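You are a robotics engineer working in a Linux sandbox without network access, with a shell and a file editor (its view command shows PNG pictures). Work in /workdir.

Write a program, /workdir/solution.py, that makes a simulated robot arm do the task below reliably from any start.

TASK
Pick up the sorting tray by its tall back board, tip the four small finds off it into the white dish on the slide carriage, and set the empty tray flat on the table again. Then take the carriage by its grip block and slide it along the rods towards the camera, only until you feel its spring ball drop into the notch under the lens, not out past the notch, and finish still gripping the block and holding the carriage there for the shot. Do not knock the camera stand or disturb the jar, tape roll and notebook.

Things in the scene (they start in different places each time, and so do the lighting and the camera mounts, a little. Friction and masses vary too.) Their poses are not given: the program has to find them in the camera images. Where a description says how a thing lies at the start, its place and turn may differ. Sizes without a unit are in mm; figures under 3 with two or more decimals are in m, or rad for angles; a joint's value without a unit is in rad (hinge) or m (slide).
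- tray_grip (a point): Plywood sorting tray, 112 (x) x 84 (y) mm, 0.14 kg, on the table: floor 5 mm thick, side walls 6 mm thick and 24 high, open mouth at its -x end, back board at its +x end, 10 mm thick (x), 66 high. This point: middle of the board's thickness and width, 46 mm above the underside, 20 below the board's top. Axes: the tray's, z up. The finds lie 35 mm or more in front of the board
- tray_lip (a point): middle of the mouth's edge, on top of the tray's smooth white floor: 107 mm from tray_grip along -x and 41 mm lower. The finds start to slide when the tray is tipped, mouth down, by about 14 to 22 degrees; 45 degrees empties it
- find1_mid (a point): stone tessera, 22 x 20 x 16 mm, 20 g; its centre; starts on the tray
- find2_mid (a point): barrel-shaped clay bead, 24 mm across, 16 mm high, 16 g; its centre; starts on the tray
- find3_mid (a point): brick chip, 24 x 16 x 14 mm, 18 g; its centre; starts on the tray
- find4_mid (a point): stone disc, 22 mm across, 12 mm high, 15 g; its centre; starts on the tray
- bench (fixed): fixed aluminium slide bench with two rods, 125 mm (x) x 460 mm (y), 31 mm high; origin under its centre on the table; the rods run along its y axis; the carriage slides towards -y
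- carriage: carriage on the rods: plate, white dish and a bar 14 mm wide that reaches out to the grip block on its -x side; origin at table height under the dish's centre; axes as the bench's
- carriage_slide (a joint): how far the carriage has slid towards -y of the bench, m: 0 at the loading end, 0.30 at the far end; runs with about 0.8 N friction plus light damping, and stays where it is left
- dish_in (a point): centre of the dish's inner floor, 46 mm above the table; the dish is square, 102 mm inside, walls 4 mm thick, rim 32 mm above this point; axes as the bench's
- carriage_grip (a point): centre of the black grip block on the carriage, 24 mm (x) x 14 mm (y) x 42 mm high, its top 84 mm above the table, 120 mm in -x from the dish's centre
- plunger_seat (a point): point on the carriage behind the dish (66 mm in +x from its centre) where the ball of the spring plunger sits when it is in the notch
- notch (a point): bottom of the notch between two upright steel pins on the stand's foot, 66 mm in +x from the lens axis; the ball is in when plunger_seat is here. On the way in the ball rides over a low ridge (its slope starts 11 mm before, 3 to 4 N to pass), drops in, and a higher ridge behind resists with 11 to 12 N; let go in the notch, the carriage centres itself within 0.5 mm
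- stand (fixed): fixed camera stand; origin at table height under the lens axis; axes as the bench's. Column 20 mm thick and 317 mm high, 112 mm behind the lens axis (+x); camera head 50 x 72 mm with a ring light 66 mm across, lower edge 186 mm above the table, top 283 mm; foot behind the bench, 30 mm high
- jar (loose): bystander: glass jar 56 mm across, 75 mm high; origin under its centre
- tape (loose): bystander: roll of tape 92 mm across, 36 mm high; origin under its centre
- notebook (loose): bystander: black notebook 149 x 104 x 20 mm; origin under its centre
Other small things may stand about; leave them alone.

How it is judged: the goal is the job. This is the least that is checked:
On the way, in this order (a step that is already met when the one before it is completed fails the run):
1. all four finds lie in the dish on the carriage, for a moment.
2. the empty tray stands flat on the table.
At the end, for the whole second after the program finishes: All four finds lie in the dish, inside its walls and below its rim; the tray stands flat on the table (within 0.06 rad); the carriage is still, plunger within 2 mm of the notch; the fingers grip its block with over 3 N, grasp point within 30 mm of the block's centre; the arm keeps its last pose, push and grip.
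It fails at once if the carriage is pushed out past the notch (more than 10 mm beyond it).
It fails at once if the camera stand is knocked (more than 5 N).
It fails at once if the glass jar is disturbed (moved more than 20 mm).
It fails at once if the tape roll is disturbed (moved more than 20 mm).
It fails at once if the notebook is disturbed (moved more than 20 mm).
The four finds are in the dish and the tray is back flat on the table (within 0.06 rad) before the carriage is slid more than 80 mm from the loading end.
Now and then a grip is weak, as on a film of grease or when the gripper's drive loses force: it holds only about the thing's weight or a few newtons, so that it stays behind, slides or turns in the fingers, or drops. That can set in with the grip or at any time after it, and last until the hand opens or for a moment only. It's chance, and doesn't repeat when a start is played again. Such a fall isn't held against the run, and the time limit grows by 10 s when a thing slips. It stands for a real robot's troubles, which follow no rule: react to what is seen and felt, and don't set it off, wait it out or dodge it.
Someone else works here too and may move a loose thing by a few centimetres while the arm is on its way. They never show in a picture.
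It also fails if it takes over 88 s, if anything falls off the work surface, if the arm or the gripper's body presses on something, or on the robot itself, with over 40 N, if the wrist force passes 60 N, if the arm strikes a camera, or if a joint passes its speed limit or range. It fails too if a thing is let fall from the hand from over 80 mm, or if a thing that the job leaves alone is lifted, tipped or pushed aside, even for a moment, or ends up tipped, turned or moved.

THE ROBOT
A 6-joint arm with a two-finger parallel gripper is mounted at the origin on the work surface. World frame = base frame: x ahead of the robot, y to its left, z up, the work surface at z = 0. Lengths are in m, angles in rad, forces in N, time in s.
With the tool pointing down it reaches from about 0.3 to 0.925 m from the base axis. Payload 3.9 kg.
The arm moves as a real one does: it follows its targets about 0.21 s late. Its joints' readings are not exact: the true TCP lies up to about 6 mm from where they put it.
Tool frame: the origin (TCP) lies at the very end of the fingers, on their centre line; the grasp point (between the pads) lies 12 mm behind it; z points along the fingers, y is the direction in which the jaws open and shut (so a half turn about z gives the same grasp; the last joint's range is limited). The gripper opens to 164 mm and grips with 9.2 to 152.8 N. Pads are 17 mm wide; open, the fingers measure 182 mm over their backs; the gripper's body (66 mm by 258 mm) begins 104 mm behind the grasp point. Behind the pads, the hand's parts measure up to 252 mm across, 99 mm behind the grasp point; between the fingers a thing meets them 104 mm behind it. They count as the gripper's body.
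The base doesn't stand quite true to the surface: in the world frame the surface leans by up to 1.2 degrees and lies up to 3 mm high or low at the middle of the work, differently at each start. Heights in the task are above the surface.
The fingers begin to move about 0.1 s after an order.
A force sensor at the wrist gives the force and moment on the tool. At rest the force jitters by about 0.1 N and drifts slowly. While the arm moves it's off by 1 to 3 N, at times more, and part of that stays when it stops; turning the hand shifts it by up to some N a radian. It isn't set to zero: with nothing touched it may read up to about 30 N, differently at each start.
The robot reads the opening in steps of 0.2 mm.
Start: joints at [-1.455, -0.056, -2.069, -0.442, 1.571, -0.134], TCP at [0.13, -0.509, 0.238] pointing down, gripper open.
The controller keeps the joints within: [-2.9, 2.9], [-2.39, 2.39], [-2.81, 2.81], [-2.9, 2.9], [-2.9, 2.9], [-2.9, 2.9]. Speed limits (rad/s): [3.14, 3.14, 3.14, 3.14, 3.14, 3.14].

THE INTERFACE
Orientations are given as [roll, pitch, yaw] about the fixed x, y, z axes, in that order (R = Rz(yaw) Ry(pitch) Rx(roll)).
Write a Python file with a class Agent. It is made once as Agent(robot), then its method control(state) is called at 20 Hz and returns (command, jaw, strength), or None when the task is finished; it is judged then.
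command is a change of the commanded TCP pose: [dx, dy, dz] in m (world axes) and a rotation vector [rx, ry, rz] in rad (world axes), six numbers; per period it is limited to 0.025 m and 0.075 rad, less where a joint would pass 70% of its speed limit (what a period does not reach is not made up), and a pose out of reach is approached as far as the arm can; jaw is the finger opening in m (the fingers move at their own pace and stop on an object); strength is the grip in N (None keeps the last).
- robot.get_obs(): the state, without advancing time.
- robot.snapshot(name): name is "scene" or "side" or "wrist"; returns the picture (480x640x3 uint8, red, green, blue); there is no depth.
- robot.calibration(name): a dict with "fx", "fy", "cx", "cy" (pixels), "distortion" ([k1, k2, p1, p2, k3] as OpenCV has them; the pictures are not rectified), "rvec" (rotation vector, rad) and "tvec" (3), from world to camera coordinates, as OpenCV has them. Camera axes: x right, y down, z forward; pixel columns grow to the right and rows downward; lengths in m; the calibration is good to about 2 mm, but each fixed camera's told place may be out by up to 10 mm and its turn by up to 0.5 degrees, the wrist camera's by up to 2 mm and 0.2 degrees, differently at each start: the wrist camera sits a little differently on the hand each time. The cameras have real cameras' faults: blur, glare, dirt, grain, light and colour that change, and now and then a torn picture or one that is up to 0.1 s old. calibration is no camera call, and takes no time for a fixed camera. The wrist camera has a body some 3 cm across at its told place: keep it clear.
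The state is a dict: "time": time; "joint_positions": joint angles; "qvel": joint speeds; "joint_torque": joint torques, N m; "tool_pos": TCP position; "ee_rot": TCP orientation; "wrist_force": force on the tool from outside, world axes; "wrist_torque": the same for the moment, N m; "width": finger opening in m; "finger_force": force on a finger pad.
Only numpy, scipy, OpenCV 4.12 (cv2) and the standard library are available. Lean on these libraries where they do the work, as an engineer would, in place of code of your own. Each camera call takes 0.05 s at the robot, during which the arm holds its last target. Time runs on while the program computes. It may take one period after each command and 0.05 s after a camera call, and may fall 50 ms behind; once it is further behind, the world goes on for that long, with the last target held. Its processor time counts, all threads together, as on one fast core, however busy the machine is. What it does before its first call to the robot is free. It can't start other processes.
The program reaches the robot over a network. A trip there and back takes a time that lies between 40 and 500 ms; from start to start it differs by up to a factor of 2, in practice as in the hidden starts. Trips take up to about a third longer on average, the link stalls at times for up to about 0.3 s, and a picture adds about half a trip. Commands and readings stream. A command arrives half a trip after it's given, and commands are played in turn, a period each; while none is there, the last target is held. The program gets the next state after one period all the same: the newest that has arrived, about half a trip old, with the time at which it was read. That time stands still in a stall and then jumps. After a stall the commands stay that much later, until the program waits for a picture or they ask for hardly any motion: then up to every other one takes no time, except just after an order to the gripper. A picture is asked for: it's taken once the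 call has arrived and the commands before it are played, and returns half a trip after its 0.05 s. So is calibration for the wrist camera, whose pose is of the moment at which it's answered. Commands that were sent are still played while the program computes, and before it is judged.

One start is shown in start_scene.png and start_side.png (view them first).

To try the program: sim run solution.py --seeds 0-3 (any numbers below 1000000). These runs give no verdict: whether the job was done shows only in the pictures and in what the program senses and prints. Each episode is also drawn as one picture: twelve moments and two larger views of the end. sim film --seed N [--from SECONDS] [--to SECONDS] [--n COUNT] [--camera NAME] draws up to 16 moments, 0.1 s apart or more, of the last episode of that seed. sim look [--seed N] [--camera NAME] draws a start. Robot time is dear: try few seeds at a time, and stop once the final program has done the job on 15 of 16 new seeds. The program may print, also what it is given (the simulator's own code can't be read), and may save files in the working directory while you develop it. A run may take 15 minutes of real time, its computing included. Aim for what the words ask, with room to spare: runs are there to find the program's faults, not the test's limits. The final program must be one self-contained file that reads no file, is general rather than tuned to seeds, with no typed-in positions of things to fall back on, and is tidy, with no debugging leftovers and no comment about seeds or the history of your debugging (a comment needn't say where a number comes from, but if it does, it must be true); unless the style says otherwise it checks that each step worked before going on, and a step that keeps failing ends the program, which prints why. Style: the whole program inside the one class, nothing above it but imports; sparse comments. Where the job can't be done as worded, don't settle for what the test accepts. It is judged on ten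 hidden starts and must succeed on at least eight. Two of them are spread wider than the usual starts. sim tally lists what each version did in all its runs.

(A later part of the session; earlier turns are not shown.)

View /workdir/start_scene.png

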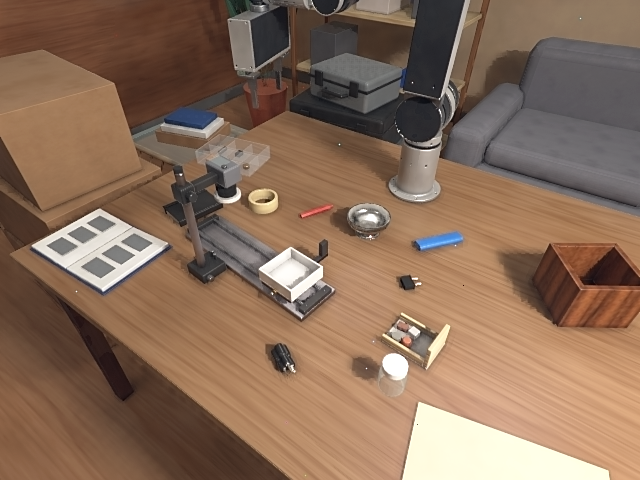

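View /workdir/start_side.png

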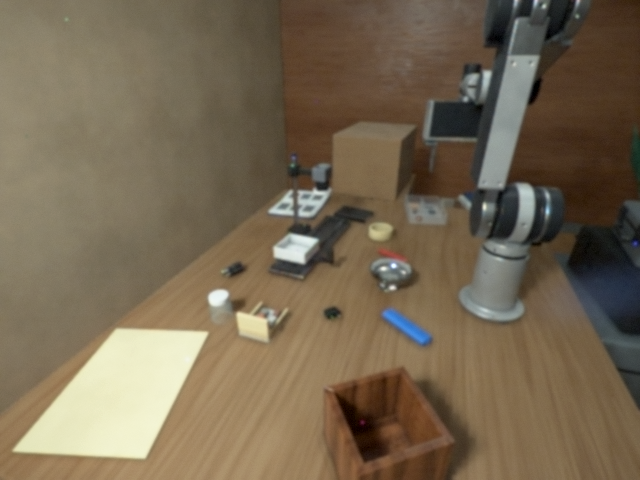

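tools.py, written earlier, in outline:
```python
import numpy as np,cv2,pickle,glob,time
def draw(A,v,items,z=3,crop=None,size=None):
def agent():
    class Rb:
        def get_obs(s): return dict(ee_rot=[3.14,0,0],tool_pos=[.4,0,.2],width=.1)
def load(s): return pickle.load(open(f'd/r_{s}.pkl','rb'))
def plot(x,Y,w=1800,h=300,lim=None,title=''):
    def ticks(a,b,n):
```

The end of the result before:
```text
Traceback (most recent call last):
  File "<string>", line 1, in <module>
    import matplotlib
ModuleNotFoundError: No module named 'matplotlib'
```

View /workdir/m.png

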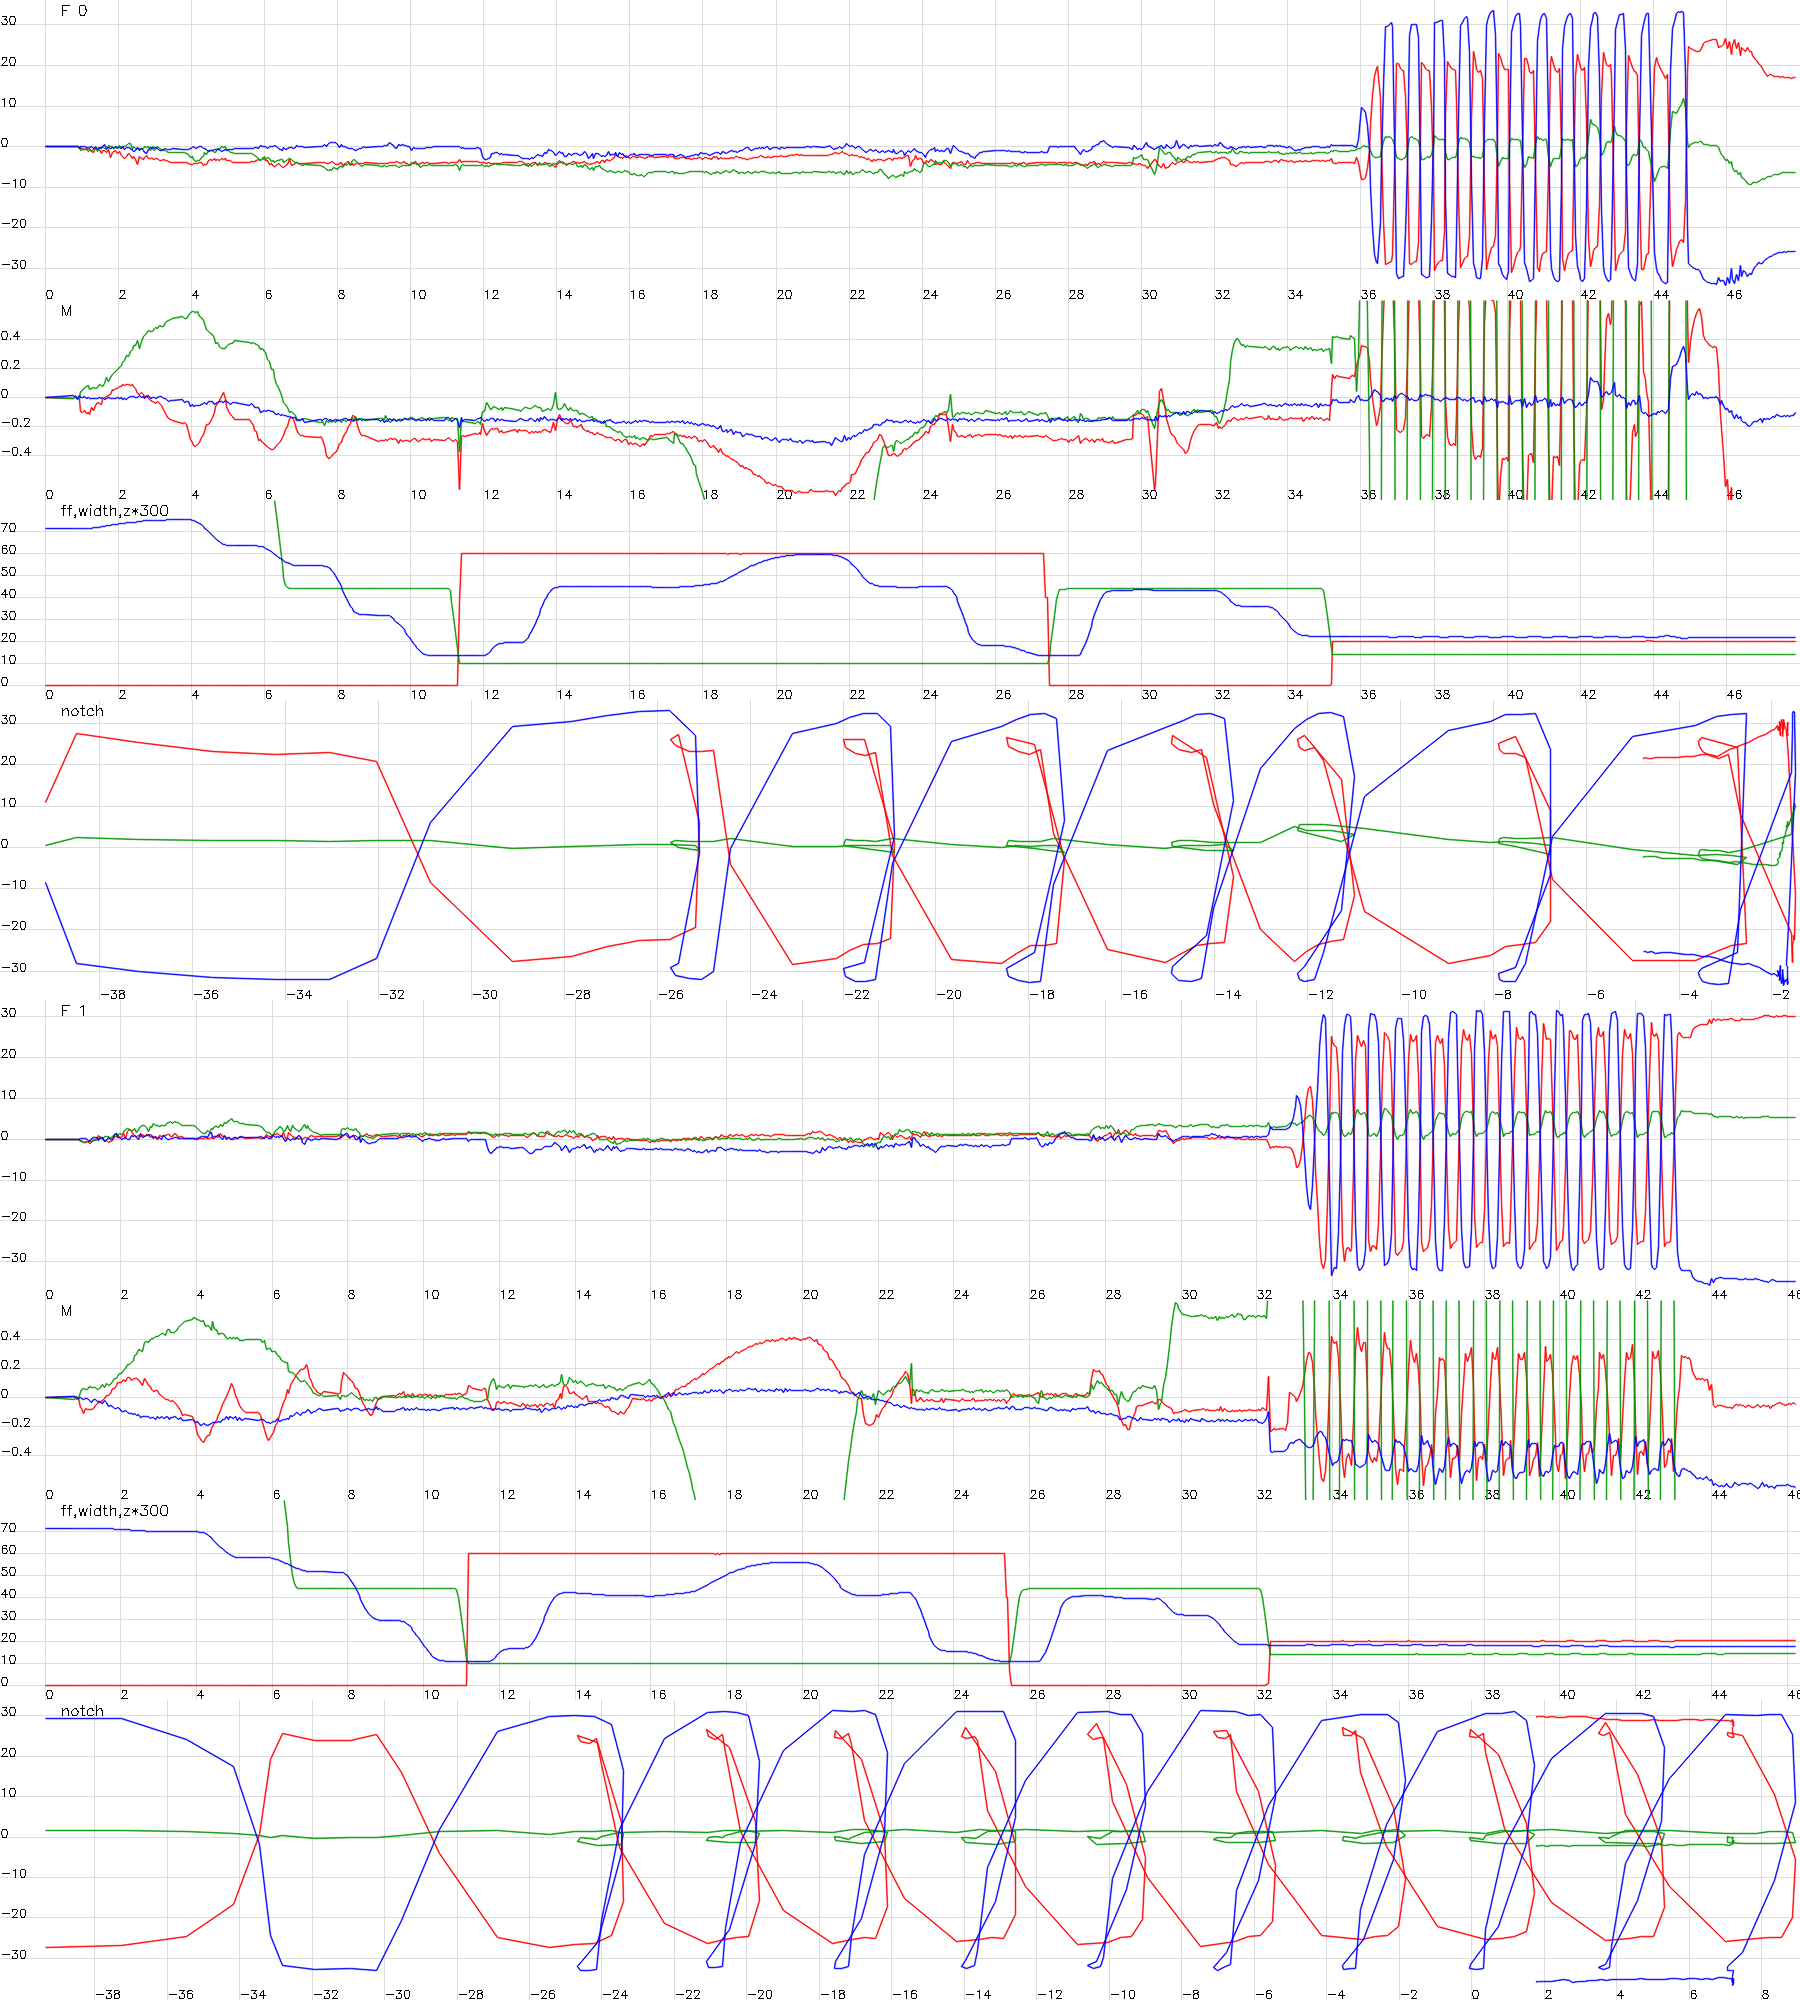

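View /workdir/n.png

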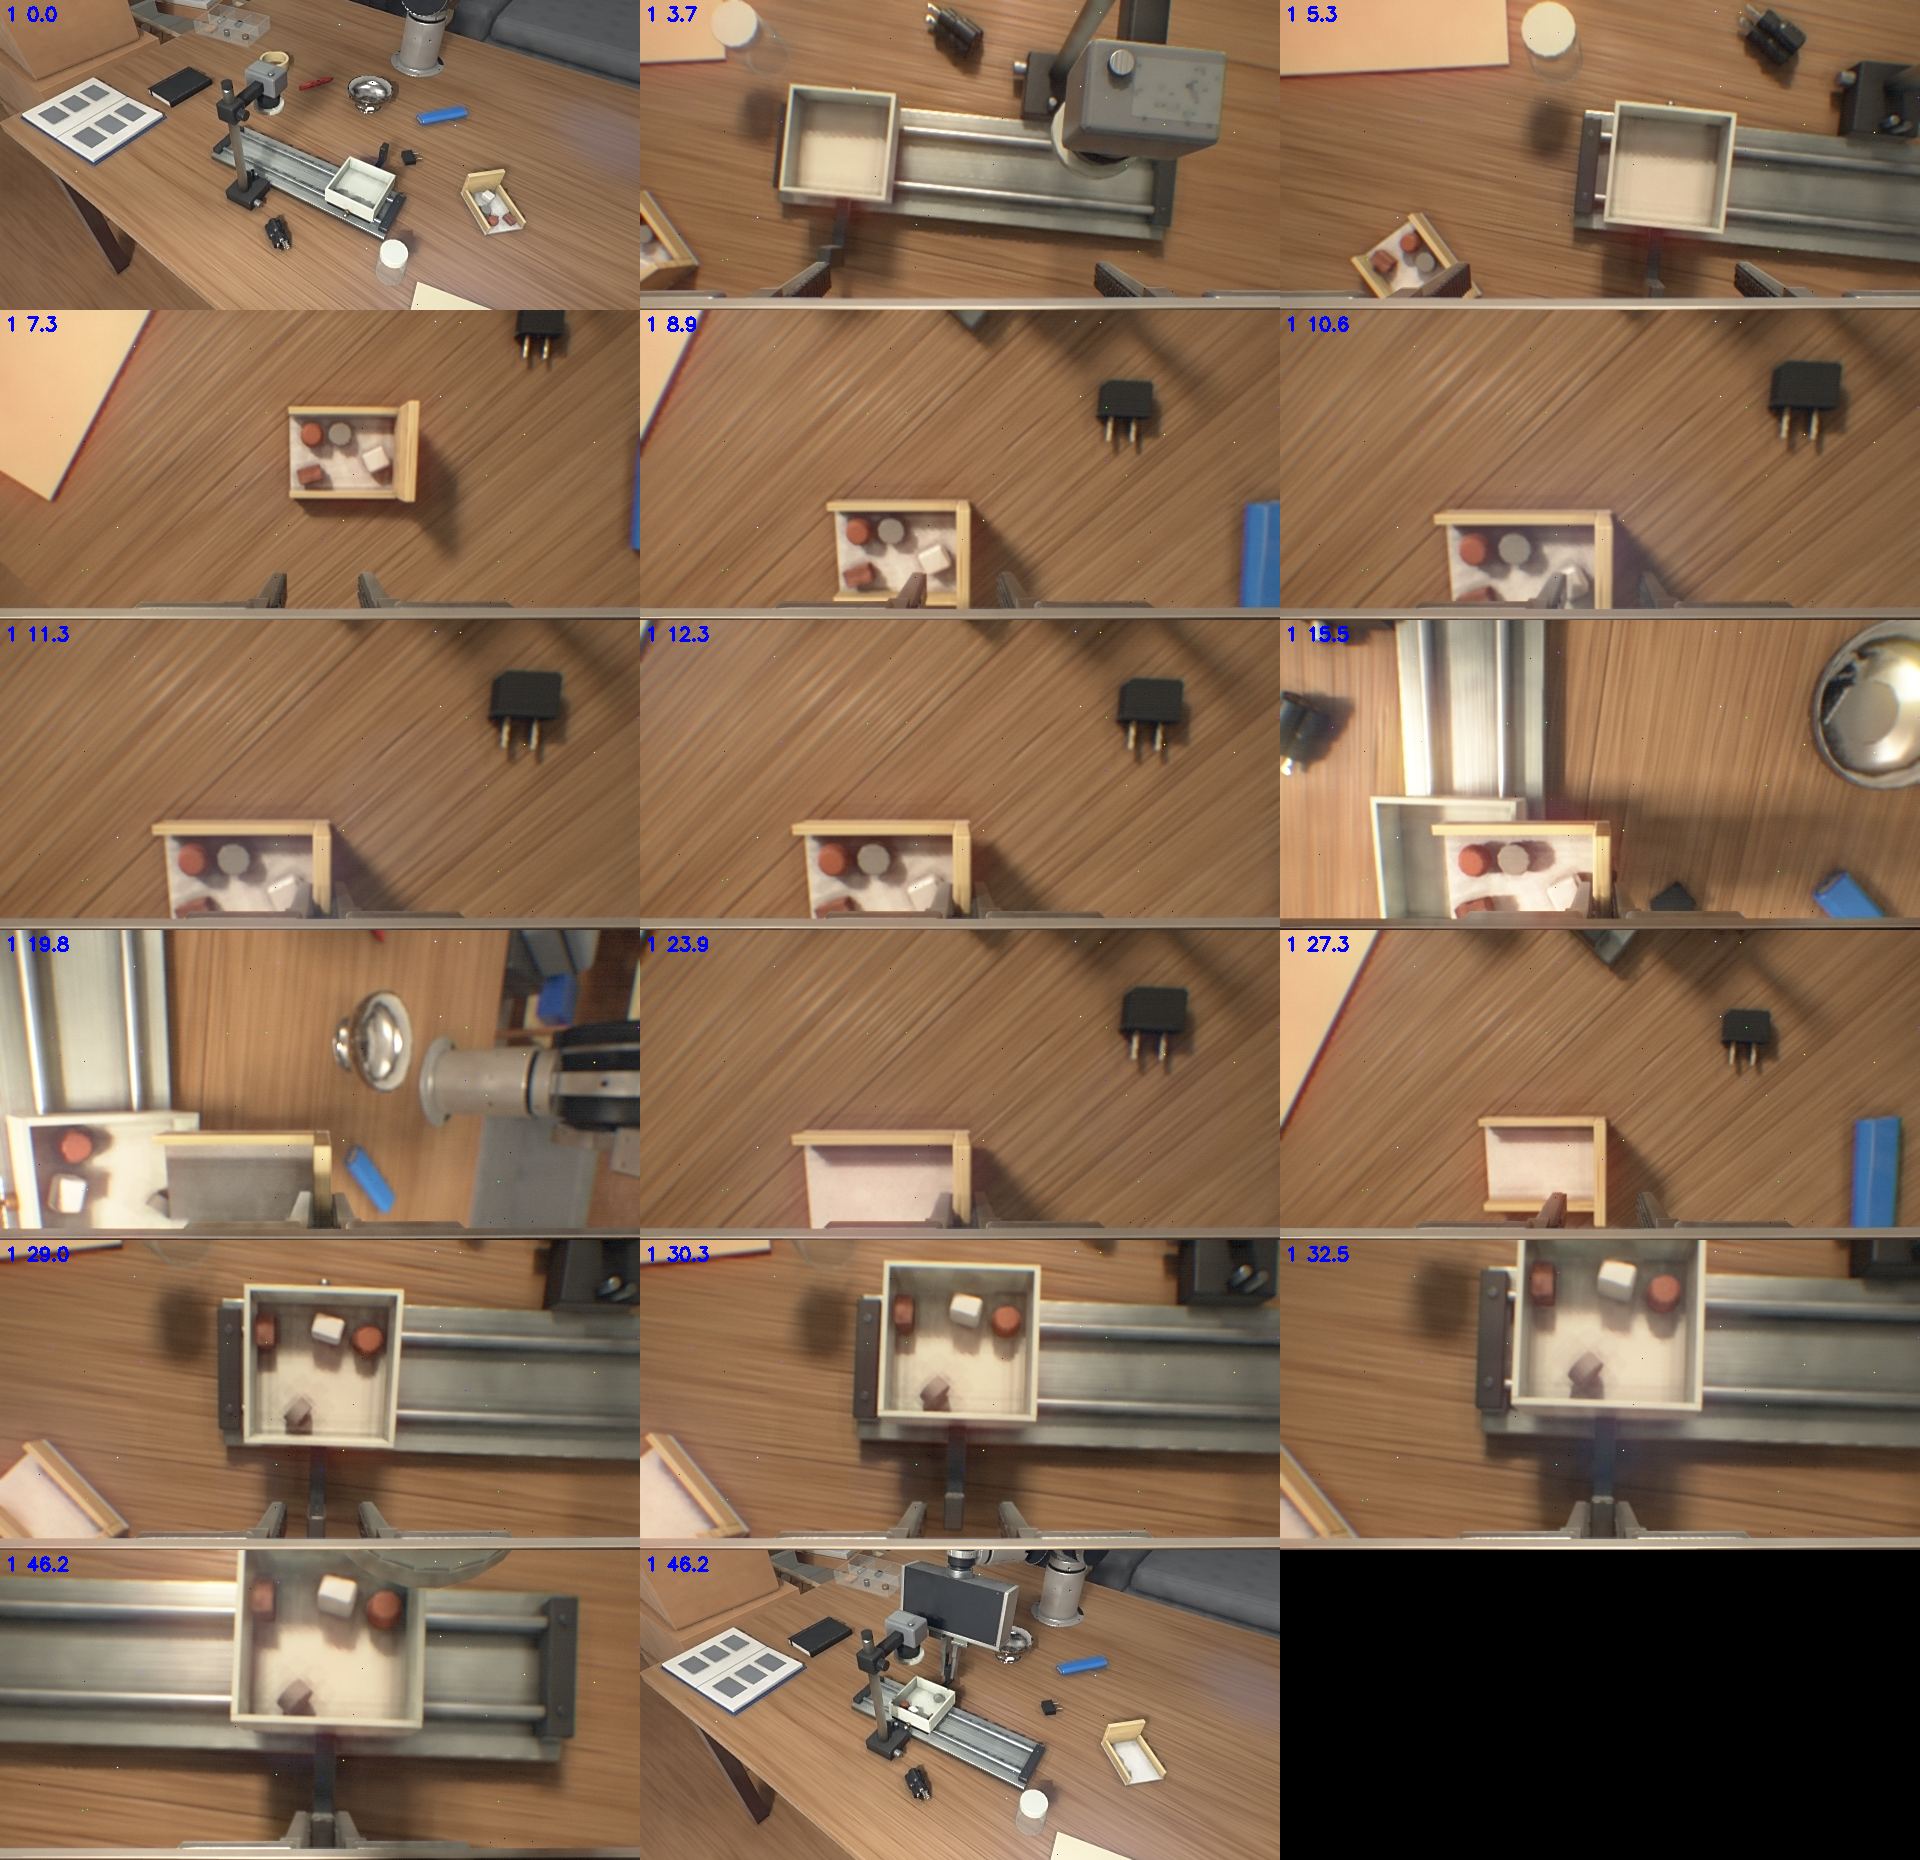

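```bash
cd /workdir; mkdir -p L; for s in $(seq 4 35); do f=$(sim look --seed $s | sed 's/picture: //'); mv $f L/$s.png; done
cat > t4.py <<'E'
from tools import *
A=agent(); I=[]
for s in (0,1):
    p=load(s)[0][0]; v=A.make_view(*p[:3])
    for h in(.02,.06): print(np.array(A.busy_spots(v,h,8))[:,:2].tolist())
    sc,T=A.spot(v,A.carriage_sketch,A.carriage_model,np.arange(-.8,.81,.1)); print(sc,T[:3,3],A.yaw_of(T))
E
python3 t4.py
```

```text
[[0.4280000000000002, 0.400000000000001], [0.5200000000000002, -0.0799999999999994], [0.44800000000000023, 0.11200000000000077], [0.5400000000000003, -0.16799999999999948], [0.48400000000000026, 0.00400000000000067], [0.2, -0.5519999999999998], [0.5280000000000002, 0.1560000000000008], [0.2800000000000001, -0.4399999999999997]]
[[0.5520000000000003, -0.05199999999999938], [0.46400000000000025, 0.400000000000001], [0.48400000000000026, 0.13200000000000078], [0.2, -0.33999999999999964], [0.2, -0.5719999999999998], [0.2800000000000001, 0.20000000000000084], [0.5720000000000003, -0.13999999999999946], [0.5160000000000002, 0.032000000000000695]]
0.5056424537350616 [0.5347 0.1035 0.0005] -0.1358992011550728
[[0.6200000000000003, 0.08000000000000074], [0.46400000000000025, 0.400000000000001], [0.6280000000000003, -0.011999999999999345], [0.6480000000000004, 0.16800000000000082], [0.6360000000000003, -0.10399999999999943], [0.3160000000000001, -0.34799999999999964], [0.5400000000000003, 0.12400000000000078], [0.7040000000000004, 0.044000000000000705]]
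[[0.6520000000000004, 0.09600000000000075], [0.5040000000000002, 0.400000000000001], [0.6520000000000004, 0.00400000000000067], [0.6760000000000004, 0.18400000000000083], [0.6720000000000004, -0.08399999999999941], [0.36400000000000016, -0.3039999999999996], [0.5720000000000003, 0.1400000000000008], [0.7320000000000004, 0.05200000000000071]]
0.3179116385323661 [ 0.654   0.1706 -0.0001] 0.1912979627297223
```

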